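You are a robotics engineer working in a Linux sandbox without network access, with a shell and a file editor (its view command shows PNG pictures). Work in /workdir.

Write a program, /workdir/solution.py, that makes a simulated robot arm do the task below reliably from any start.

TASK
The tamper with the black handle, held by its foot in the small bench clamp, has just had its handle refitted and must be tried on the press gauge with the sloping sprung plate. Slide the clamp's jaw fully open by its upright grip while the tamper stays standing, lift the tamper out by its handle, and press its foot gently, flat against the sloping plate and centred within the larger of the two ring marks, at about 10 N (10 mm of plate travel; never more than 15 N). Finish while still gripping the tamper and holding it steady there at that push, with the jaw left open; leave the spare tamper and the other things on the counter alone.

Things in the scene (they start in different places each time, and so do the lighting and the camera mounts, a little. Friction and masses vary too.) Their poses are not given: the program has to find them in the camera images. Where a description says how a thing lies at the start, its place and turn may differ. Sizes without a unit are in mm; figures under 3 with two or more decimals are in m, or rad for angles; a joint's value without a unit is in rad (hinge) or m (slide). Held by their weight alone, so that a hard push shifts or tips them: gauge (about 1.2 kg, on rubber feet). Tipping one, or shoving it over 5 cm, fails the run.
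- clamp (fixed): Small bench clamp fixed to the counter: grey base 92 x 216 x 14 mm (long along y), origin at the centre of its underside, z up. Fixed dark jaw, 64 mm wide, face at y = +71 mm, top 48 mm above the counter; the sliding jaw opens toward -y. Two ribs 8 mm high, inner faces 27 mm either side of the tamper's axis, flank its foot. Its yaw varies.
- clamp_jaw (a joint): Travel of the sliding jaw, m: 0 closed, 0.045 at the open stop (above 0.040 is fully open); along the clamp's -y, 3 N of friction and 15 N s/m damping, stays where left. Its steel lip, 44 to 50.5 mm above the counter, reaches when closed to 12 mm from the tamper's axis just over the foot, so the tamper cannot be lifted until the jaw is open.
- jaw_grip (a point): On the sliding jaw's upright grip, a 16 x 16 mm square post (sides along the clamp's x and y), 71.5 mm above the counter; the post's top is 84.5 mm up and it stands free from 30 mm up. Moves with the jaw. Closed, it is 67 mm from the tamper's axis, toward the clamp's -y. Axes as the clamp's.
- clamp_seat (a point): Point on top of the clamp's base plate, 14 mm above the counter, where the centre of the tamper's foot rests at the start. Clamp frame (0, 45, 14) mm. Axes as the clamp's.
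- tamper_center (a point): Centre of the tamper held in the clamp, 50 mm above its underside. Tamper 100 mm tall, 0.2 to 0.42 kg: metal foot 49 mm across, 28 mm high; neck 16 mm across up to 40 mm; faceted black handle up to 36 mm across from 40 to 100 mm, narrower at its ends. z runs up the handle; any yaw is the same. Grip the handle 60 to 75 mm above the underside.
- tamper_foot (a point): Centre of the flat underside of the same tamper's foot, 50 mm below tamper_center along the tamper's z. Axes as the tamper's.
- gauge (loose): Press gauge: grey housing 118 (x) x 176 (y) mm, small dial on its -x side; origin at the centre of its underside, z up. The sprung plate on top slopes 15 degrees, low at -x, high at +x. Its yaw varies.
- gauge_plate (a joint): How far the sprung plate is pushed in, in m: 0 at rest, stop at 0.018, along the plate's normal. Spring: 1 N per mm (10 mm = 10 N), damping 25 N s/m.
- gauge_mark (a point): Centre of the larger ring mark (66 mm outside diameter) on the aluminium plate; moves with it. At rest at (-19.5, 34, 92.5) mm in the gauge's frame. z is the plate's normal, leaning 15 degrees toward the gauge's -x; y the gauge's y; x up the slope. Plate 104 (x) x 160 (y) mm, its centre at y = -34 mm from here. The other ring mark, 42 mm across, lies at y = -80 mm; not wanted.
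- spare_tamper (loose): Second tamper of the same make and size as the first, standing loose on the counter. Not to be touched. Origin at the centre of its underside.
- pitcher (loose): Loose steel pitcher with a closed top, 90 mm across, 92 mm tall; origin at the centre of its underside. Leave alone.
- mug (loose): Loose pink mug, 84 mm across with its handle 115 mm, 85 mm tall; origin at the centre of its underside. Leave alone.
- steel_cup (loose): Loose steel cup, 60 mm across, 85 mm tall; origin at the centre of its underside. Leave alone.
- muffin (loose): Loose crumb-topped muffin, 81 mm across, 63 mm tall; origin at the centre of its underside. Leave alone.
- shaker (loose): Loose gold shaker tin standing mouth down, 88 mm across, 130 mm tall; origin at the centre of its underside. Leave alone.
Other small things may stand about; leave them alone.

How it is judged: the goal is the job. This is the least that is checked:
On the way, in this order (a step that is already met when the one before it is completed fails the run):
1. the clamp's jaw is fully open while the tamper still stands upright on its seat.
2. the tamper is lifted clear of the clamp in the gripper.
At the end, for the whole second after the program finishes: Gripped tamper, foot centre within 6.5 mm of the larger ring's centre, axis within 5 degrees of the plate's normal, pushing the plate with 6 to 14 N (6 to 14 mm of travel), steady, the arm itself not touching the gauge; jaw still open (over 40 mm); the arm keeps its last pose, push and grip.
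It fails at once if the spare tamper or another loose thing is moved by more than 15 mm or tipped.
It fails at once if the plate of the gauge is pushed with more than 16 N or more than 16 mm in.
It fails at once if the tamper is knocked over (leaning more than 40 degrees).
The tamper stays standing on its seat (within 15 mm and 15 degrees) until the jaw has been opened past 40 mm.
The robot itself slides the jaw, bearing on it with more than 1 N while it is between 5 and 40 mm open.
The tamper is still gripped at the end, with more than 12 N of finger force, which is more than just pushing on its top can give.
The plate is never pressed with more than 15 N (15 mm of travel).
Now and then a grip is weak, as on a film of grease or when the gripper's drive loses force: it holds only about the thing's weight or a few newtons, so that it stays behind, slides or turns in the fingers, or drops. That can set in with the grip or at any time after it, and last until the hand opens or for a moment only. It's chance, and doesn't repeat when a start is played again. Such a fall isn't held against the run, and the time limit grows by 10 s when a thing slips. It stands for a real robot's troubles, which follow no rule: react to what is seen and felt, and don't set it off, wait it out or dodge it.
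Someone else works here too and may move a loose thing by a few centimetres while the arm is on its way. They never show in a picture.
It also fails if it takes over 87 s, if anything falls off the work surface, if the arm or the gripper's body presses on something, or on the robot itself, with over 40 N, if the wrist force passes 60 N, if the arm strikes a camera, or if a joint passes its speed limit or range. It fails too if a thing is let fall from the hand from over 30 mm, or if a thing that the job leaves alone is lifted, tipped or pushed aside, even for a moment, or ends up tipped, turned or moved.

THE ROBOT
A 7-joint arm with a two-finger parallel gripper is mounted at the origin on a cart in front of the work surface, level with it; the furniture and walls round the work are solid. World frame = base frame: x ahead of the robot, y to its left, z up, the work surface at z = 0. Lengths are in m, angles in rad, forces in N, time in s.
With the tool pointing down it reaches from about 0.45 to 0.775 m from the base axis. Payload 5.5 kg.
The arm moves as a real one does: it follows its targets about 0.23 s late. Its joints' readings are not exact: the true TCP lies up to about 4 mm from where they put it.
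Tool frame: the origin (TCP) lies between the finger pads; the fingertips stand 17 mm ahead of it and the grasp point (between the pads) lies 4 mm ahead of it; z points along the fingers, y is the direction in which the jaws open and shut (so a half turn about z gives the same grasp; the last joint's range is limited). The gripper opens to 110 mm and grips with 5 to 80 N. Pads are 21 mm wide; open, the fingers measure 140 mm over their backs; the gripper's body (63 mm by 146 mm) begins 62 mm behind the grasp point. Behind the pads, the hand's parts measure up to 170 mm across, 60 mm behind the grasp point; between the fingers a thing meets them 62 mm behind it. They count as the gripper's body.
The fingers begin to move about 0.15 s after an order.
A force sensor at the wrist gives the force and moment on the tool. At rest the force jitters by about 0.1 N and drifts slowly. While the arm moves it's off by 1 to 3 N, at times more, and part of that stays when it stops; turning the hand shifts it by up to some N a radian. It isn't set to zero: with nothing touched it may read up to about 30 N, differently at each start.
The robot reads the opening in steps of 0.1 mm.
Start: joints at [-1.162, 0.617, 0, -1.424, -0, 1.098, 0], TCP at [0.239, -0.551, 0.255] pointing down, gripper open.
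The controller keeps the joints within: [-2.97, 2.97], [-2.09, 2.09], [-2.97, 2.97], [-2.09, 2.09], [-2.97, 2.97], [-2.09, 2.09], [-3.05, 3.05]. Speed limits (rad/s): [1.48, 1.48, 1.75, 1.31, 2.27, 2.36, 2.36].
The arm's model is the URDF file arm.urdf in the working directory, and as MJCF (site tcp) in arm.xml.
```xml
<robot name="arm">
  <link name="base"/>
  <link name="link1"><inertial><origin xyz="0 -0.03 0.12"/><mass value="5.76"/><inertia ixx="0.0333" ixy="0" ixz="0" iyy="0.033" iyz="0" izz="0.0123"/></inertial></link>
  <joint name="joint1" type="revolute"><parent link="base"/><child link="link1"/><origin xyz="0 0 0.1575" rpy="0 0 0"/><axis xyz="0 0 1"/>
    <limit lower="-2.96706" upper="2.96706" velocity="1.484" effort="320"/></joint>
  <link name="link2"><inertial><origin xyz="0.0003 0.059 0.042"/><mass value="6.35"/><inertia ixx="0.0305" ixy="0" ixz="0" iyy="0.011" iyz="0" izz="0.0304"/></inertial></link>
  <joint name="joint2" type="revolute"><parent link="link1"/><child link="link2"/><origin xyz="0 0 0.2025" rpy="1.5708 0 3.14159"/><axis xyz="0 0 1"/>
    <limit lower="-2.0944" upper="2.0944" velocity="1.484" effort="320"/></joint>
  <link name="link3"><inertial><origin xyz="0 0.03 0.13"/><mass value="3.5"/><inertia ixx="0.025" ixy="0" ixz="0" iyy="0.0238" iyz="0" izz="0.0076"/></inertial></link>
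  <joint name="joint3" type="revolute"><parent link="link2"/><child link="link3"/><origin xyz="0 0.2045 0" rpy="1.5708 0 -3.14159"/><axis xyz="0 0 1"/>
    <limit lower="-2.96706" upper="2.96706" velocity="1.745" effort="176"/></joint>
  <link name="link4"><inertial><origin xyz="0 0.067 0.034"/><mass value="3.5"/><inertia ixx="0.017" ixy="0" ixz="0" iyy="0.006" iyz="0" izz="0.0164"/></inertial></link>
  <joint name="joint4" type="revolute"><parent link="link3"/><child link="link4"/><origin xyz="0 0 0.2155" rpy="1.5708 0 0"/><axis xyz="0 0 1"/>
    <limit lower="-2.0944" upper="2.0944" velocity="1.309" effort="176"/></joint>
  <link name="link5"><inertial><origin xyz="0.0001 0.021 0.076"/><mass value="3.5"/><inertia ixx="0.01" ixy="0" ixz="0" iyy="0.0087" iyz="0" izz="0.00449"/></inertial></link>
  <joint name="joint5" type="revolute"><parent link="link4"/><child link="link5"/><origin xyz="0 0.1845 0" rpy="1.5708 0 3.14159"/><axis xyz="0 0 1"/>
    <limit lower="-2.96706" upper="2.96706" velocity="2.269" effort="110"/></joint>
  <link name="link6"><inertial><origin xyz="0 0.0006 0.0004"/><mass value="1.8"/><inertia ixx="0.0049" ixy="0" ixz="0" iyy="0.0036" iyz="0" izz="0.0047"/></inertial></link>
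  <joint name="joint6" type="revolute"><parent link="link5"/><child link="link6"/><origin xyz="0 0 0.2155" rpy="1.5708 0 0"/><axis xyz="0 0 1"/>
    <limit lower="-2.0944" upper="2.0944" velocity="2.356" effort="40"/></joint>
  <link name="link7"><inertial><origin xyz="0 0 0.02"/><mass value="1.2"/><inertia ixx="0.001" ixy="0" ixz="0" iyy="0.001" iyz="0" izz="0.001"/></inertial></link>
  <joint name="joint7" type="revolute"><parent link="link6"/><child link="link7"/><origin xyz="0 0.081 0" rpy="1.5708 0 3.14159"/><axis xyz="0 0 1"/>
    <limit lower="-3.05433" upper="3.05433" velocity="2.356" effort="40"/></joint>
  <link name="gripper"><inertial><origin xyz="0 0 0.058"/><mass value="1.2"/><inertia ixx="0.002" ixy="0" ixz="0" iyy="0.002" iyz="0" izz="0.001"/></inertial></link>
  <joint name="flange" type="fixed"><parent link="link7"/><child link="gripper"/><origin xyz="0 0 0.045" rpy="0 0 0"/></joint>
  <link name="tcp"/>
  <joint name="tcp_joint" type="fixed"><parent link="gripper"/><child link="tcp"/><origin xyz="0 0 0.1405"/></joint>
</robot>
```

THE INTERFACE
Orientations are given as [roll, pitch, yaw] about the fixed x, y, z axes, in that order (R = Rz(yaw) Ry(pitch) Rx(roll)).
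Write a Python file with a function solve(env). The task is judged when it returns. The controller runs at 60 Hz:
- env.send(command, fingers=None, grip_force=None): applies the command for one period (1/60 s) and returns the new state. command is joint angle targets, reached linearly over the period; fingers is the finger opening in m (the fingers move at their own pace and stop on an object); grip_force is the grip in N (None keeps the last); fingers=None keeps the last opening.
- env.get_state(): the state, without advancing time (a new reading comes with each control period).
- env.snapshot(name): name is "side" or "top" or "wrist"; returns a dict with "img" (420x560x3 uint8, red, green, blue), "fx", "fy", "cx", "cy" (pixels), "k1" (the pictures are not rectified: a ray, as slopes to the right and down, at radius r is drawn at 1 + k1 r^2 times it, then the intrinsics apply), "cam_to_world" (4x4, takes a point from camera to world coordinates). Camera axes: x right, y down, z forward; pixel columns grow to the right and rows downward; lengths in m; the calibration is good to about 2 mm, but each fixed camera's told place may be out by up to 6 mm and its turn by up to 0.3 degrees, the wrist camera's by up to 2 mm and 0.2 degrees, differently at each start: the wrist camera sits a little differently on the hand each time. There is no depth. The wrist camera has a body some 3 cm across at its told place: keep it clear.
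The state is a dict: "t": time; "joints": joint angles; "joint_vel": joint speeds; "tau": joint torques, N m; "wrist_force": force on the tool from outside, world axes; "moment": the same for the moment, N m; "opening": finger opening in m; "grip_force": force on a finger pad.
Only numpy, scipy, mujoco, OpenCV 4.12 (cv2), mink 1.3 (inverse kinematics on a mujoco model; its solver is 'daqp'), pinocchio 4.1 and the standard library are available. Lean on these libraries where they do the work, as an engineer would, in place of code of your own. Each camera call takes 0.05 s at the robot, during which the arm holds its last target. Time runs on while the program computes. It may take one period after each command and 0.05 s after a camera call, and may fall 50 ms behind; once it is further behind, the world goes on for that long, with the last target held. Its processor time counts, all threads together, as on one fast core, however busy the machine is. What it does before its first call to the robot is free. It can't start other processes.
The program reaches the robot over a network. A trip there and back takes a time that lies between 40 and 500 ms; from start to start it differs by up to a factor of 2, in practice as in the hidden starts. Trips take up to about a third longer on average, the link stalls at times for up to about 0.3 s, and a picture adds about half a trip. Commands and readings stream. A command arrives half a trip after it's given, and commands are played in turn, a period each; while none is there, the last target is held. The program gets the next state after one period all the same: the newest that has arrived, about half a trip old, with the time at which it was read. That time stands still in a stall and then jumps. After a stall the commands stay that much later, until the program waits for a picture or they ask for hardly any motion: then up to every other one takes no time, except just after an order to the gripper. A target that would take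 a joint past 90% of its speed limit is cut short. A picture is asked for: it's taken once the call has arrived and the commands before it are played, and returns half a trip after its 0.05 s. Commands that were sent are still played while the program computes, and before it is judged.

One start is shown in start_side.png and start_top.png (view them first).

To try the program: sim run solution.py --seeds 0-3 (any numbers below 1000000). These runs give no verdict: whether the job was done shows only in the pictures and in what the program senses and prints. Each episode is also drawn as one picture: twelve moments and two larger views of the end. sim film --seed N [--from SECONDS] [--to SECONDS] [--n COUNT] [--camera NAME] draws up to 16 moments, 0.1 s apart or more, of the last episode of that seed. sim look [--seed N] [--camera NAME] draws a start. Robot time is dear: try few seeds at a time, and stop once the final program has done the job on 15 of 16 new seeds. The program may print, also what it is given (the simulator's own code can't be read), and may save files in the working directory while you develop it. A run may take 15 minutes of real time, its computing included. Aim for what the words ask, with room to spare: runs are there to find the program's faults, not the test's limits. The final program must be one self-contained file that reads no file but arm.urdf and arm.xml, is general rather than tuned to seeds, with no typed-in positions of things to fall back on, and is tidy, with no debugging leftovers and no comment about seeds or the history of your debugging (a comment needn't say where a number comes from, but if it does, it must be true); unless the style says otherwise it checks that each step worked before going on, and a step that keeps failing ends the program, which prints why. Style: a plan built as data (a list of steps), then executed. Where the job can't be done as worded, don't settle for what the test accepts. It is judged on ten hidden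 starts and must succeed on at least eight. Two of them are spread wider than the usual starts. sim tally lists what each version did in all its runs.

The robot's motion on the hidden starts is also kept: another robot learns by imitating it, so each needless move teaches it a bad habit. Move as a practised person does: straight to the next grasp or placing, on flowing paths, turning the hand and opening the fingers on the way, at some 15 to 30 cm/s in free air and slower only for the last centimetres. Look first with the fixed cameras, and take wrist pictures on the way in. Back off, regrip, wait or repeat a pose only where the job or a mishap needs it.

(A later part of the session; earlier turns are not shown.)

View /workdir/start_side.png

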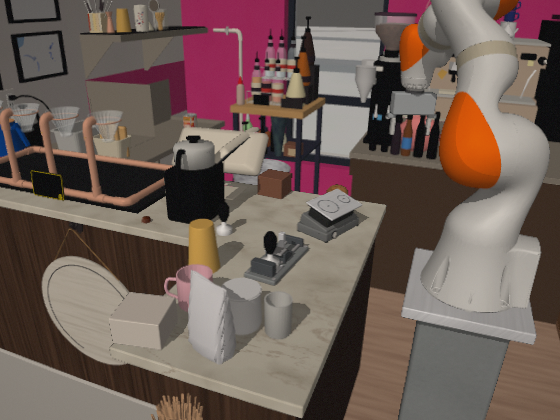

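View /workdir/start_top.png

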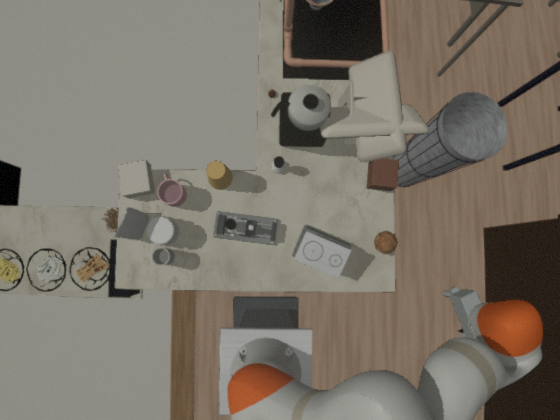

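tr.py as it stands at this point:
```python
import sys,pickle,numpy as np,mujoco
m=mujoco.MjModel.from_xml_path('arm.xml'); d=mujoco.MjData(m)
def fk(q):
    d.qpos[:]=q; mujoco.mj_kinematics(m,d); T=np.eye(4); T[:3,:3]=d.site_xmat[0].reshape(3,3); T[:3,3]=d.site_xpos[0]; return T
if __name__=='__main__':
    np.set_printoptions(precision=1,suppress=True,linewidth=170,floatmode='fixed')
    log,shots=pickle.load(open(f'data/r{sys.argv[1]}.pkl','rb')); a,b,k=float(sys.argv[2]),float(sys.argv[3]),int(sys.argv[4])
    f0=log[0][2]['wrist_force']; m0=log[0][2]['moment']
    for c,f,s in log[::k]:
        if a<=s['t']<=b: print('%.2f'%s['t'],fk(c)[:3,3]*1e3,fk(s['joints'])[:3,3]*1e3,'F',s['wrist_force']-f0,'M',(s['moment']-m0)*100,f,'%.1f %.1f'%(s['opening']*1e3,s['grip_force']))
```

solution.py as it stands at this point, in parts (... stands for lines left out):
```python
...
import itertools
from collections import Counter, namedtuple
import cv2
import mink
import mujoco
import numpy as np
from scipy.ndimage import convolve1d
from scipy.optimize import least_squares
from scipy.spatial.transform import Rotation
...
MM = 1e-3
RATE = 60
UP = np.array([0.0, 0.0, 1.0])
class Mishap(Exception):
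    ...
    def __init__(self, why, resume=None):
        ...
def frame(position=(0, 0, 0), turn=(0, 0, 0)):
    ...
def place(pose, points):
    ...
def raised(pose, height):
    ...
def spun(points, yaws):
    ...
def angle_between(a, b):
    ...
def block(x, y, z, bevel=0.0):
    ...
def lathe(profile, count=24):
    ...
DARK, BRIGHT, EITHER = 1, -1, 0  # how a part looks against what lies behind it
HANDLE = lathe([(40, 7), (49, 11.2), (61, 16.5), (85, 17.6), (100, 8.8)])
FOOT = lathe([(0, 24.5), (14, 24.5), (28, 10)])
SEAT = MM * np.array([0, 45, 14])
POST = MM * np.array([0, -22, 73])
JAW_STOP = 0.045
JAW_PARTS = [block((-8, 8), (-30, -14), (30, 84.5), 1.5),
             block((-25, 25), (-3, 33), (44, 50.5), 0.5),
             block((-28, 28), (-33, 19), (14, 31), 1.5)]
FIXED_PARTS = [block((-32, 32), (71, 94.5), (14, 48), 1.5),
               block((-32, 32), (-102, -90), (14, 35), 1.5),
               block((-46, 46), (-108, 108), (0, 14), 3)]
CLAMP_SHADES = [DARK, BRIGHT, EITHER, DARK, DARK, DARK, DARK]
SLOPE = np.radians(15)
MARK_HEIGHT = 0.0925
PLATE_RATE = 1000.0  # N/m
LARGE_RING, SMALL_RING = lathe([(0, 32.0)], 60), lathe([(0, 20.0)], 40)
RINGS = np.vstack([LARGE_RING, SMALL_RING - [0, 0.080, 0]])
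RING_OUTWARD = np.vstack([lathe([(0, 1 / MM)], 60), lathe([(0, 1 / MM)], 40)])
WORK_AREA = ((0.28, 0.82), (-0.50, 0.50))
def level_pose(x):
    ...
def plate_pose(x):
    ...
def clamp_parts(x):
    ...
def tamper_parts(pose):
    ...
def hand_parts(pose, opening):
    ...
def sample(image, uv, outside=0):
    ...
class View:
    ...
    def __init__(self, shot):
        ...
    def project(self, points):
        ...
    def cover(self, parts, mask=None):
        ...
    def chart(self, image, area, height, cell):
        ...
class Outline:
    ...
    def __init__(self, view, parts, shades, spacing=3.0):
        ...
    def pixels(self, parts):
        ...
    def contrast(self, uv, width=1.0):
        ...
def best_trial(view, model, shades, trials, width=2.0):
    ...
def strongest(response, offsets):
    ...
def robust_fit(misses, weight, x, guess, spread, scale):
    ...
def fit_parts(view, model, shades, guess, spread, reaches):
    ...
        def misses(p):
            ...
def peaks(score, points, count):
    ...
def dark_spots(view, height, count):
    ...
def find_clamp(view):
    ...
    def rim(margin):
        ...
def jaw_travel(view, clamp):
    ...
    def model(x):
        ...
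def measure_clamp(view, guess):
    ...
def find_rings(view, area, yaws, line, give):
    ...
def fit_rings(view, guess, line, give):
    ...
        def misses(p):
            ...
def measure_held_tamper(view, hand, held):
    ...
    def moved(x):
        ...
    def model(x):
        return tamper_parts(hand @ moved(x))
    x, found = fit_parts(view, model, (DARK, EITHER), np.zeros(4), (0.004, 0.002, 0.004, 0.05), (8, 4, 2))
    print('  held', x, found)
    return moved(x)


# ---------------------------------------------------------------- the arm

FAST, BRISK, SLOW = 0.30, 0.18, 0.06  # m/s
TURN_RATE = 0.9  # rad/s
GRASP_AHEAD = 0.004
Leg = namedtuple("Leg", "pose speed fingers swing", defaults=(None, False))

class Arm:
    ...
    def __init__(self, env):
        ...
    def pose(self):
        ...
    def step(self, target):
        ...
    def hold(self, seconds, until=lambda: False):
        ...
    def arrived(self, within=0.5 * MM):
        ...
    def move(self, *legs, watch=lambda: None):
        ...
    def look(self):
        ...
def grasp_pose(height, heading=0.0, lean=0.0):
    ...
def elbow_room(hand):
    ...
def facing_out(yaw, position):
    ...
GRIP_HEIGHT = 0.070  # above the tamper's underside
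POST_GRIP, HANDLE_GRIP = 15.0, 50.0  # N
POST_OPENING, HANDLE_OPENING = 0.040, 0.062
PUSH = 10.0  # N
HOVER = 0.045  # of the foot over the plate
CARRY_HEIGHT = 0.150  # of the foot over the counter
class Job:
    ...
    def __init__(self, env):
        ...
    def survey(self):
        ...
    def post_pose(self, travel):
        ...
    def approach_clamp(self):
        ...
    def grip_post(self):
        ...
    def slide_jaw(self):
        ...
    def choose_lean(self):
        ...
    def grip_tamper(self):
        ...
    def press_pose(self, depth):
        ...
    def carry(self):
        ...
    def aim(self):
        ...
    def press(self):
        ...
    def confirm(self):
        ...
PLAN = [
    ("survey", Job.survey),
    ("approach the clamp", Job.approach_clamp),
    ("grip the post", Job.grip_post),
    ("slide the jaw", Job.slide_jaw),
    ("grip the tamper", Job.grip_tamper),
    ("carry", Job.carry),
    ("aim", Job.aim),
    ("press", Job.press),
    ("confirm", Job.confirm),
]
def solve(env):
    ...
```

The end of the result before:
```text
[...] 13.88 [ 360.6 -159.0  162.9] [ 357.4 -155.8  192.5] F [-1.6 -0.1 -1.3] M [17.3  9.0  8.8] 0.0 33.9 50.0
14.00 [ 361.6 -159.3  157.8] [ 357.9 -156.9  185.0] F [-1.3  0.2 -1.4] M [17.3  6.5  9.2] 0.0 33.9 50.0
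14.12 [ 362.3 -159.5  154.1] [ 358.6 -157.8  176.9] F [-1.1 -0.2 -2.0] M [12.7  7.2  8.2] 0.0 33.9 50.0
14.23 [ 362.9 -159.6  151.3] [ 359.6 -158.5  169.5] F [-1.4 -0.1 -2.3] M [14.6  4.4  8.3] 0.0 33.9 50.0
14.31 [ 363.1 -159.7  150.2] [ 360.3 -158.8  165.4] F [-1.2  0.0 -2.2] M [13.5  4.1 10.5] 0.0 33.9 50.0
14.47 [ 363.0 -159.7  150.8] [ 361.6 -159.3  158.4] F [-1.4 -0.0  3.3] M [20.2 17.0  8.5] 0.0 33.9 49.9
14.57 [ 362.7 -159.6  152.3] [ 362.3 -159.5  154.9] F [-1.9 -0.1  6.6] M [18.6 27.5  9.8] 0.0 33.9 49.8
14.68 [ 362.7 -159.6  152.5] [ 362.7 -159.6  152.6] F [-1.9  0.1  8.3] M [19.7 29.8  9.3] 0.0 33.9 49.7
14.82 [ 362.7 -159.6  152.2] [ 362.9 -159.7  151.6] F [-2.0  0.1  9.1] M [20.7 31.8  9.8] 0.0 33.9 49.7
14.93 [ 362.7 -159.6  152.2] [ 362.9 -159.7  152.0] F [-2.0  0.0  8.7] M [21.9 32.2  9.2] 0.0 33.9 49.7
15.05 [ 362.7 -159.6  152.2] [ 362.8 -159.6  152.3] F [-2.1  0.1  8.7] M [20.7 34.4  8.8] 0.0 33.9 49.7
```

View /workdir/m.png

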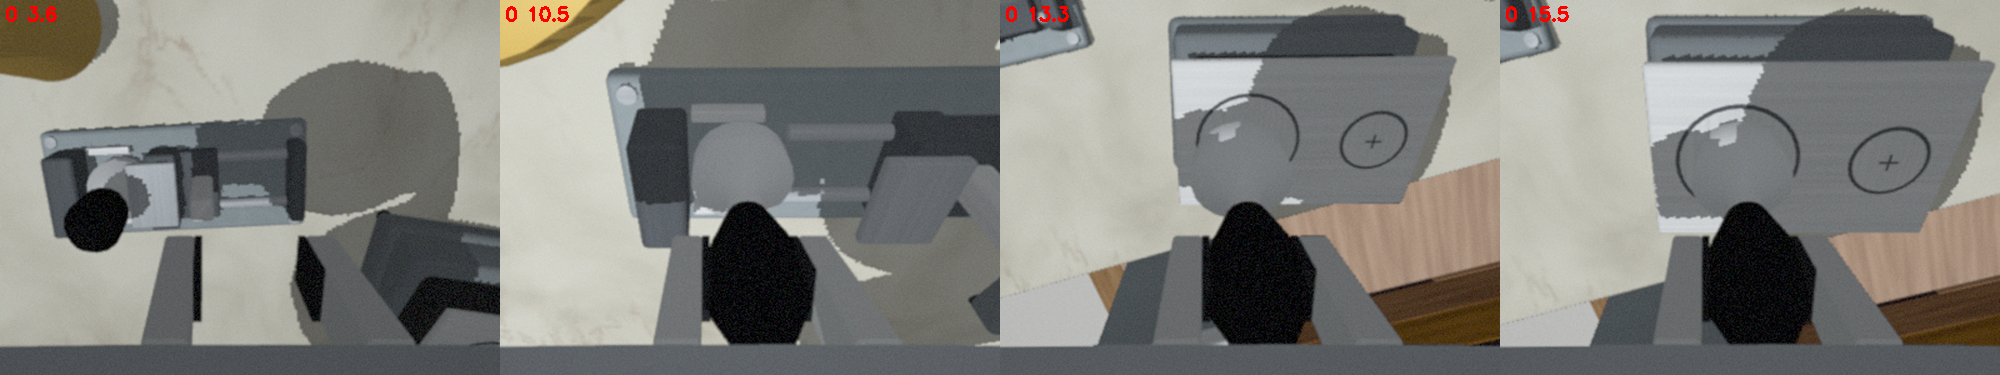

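```bash
cd /workdir; cat > lag.py <<'E'
import pickle,numpy as np
from scipy.optimize import least_squares
from scipy.signal import lfilter
log,shots=pickle.load(open('data/r0.pkl','rb'))
c=np.array([l[0] for l in log]);q=np.array([l[2]['joints'] for l in log]);t=np.array([l[2]['t'] for l in log])
for a,b in ((0,shots[2][3]),(shots[3][3],shots[4][3])):
  for j in (0,1,3):
    cc=c[a:b,j]-c[a,j]; tc=t[a]+np.arange(b-a)/60
    def f(p):
        y=cc
        for tau in p[1:]:
            al=np.exp(-1/60/max(tau,1e-3)); y=lfilter([1-al],[1,-al],y)
        return np.interp(t[a:b],tc+p[0],y)-(q[a:b,j]-c[a,j])
    r=least_squares(f,[.2,.12,.04]); print(a,j,r.x.round(3),np.abs(r.fun).max())
E
python lag.py
cat > z.py <<'E'
import pickle,cv2,numpy as np
log,shots=pickle.load(open('data/r0.pkl','rb'))
ims=[cv2.resize((255*(s[1]['img'][140:345,255:385,::-1]/255.)**.6).astype('u1'),None,fx=5,fy=5,interpolation=cv2.INTER_CUBIC) for s in shots[3:]]
cv2.imwrite('m.png',np.hstack(ims))
E
python z.py
```

View /workdir/m.png

```text
0 0 [ 0.252  0.217 -0.098] 0.008721041480115932
0 1 [ 0.271  0.186 -0.062] 0.00027025074868482213
0 3 [ 0.254  0.212 -0.1  ] 0.002117515081960321
541 0 [0.311 0.118 0.062] 8.832238348083503e-05
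541 1 [ 0.296  0.189 -0.018] 0.004267579714571382
541 3 [0.308 0.119 0.064] 0.0007103999211632945
```

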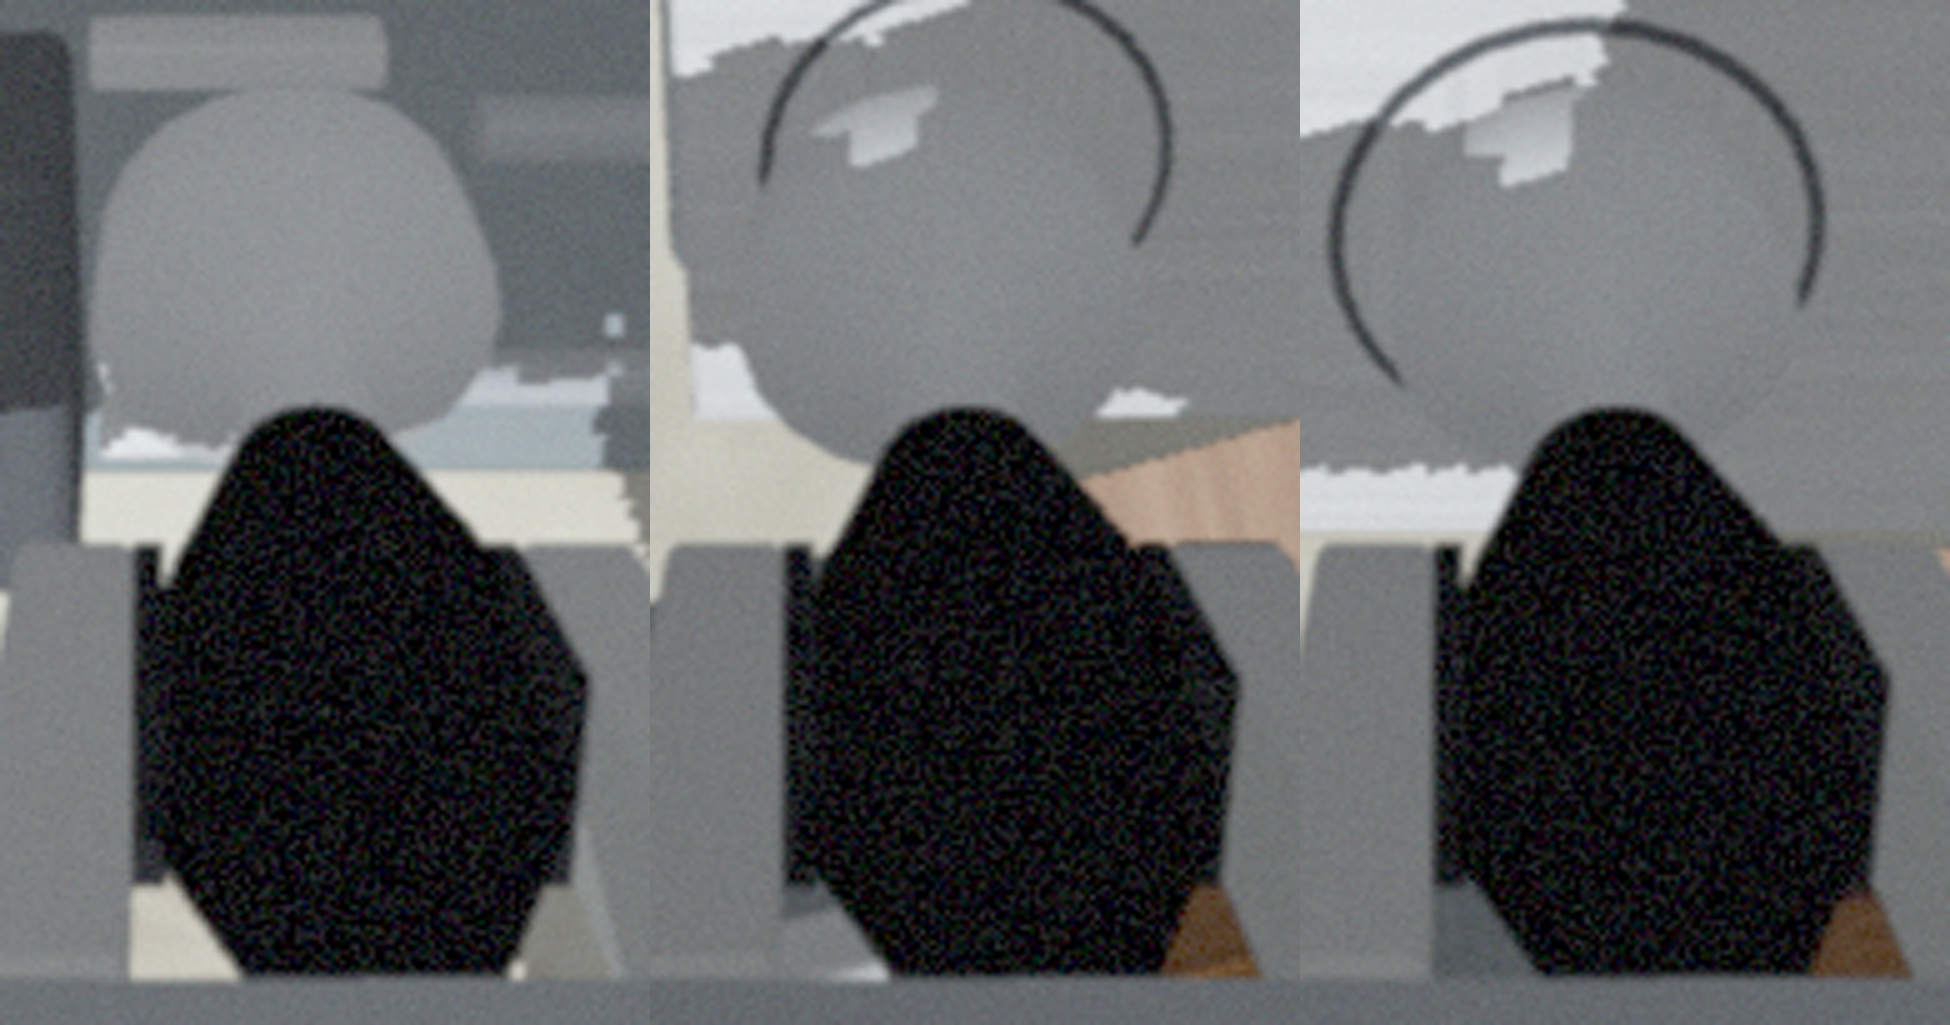

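```bash
cd /workdir; cat > calib2.py <<'E'
import pickle,sys; from solution import *; from tr import fk
import solution as S
np.set_printoptions(precision=2,suppress=True,linewidth=150)
log,shots=pickle.load(open('data/r0.pkl','rb'))
mount=np.linalg.inv(fk(log[0][2]['joints']))@shots[0][1]['cam_to_world']
def hp(pose,opening):
    half=opening*500
    return [place(pose,block((-12,12),sorted((s*(half+a),s*(half+b))),z)) for s in(-1,1) for a,b,z in((-1,4,(-11,18)),(3,16,(-60,18)))]+[place(pose,block((-33, 33), (-85, 85), (-85, -58)))]
v=View(shots[3][1]); hand=v.pose@np.linalg.inv(mount); v.cover(hp(hand,.0339))
c=np.array([0.5276,0.0315,-0.0003,-0.0765,.045])
m=lambda x: clamp_parts(x)[1:]
v2=View(shots[3][1]); v2.cover(hp(hand,.0339)+tamper_parts(level_pose(c)@frame(SEAT)))
c,f=fit_parts(v2,m,CLAMP_SHADES[1:],c,(.003,.003,.003,.01,.003),(6,3,2)); print(c*1e3,f)
T=level_pose(c)@frame(SEAT)
def model(h): return [place(T,lathe([(40,h[0]),h[1:3],h[3:5],(100,h[5])],20)+[h[8]*MM,h[9]*MM,0]),place(T,lathe([(0,24.5),h[6:8],(28,h[10])])+[h[8]*MM,h[9]*MM,0])]
h,f=fit_parts(v,model,(DARK,BRIGHT),[8,61,16.5,85,17.6,8.8,14,24.5,0,0,10],[2,3,.5,3,.5,2,4,.2,1,1,4],(8,6,4,3,2)); print(h,f)
def draw(v,parts,k=5):
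    im=cv2.resize((255*(v.img[...,::-1]/255.)**.6).astype('u1'),None,fx=k,fy=k,interpolation=cv2.INTER_CUBIC)
    for u in Outline(v,parts,[0]*9).pixels(parts): cv2.circle(im,tuple(np.round((u+.5)*k-.5).astype(int)),2,(0,0,255),-1)
    return im[500:1750,950:2750]
v.img=shots[3][1]['img']; cv2.imwrite('m.png',draw(v,model(h)+m(c)))
E
python calib2.py
```

View /workdir/m.png

```text
[529.45  31.62   1.12 -74.69  46.07] [0.51 0.96 0.55 1.   0.46 0.99]
[ 8.49 60.5  16.53 85.   17.6   8.8  17.97 25.47 -0.77 -0.8  10.  ] [1.   0.72]
```

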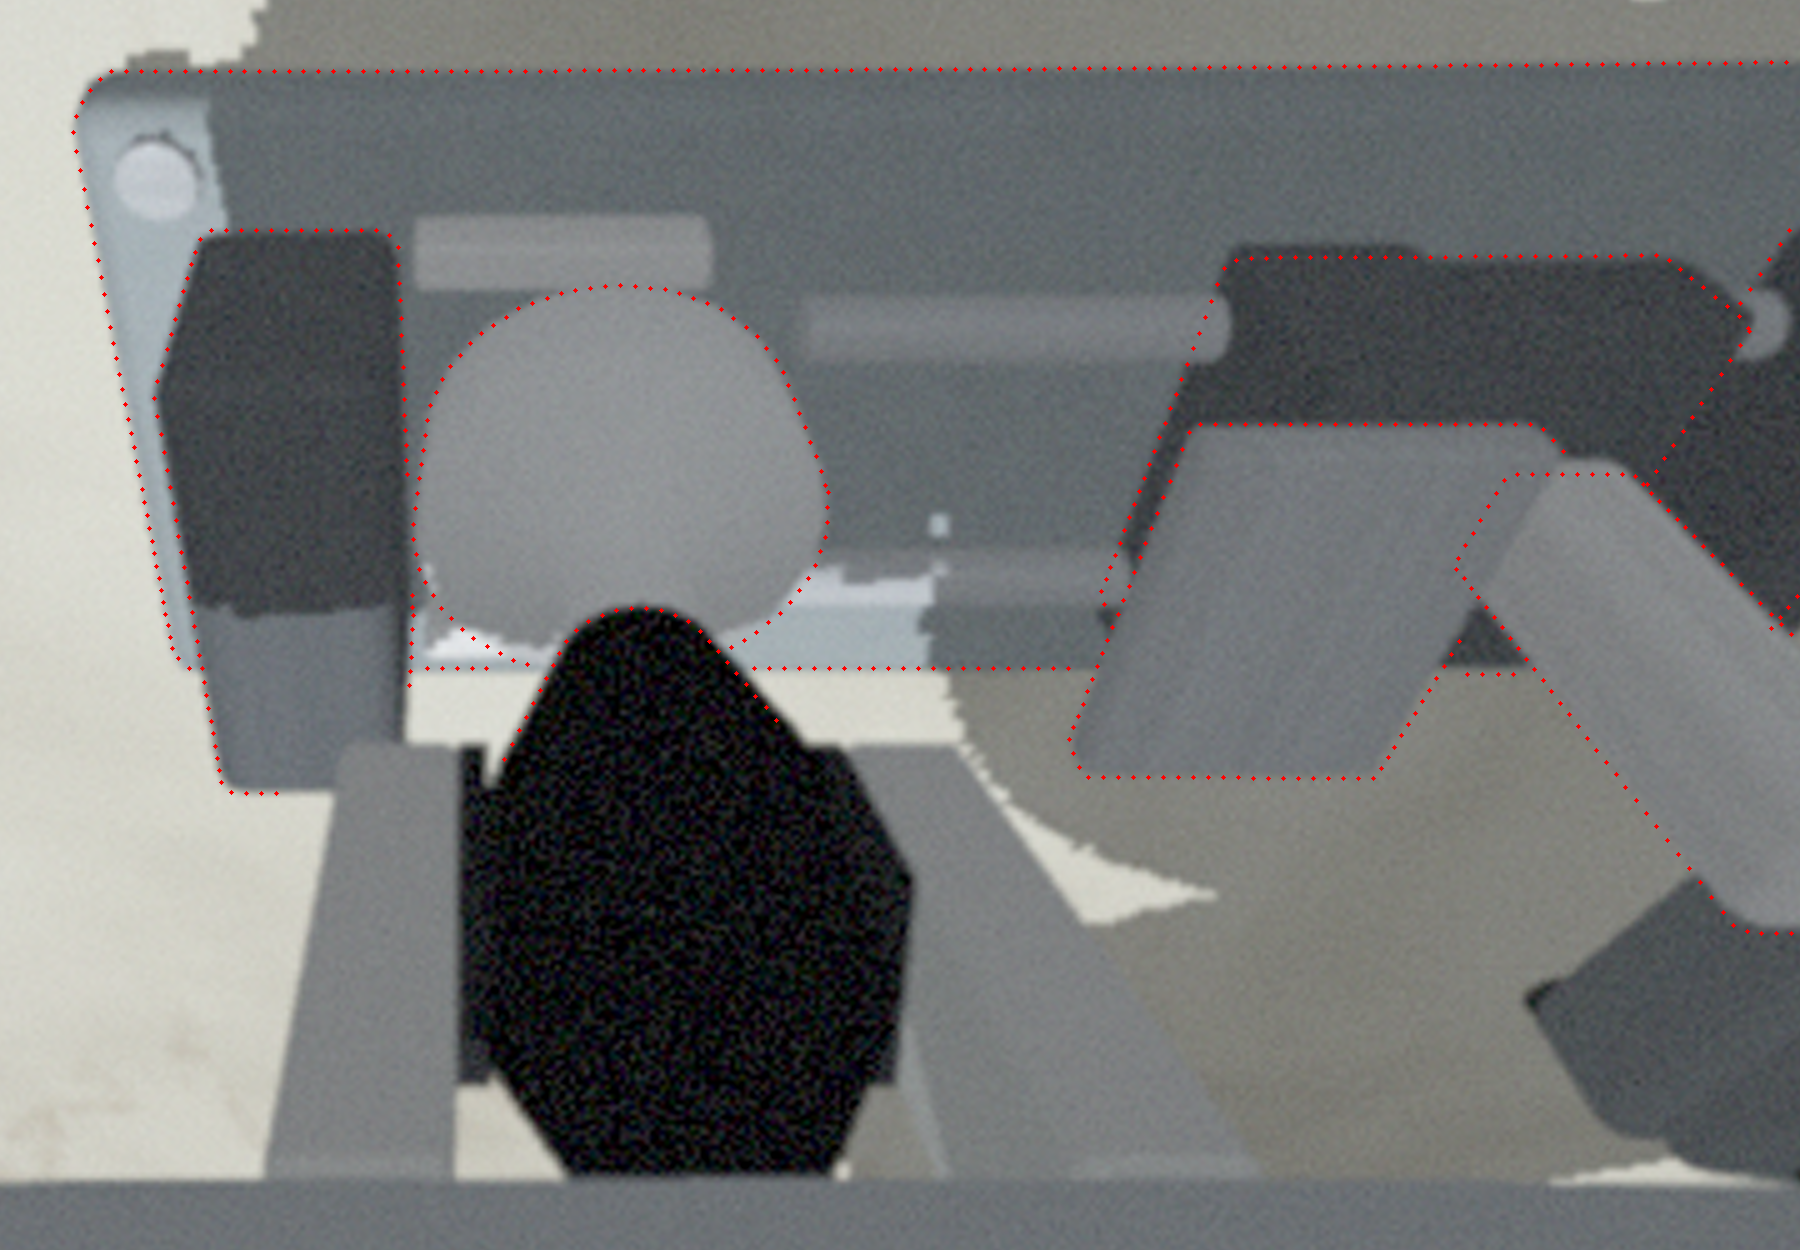

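```bash
cd /workdir; sed -i 's/block((-33, 33), (-85, 85), (-85, -58))/block((-31.5,31.5), (-85, 85), (-85, -66))/; s/for a,b,z in((-1,4,(-11,18)),(3,16,(-60,18)))/for a,b,z in((-1,4,(-11,18)),)/' calib2.py; python calib2.py
python - <<'E'
import re
s=open('/workdir/solution.py').read()
a=s.index('# ---------------------------------------------------------------- the arm')
open('/workdir/head.txt','w').write(s[:a])
E
```

View /workdir/m.png

```text
[529.33  31.71   0.86 -74.76  46.3 ] [0.51 0.94 0.55 0.94 0.31 0.99]
[ 8.38 60.27 16.55 84.11 17.56  9.06 19.03 25.48 -0.77 -0.93 10.  ] [1.  0.7]
```

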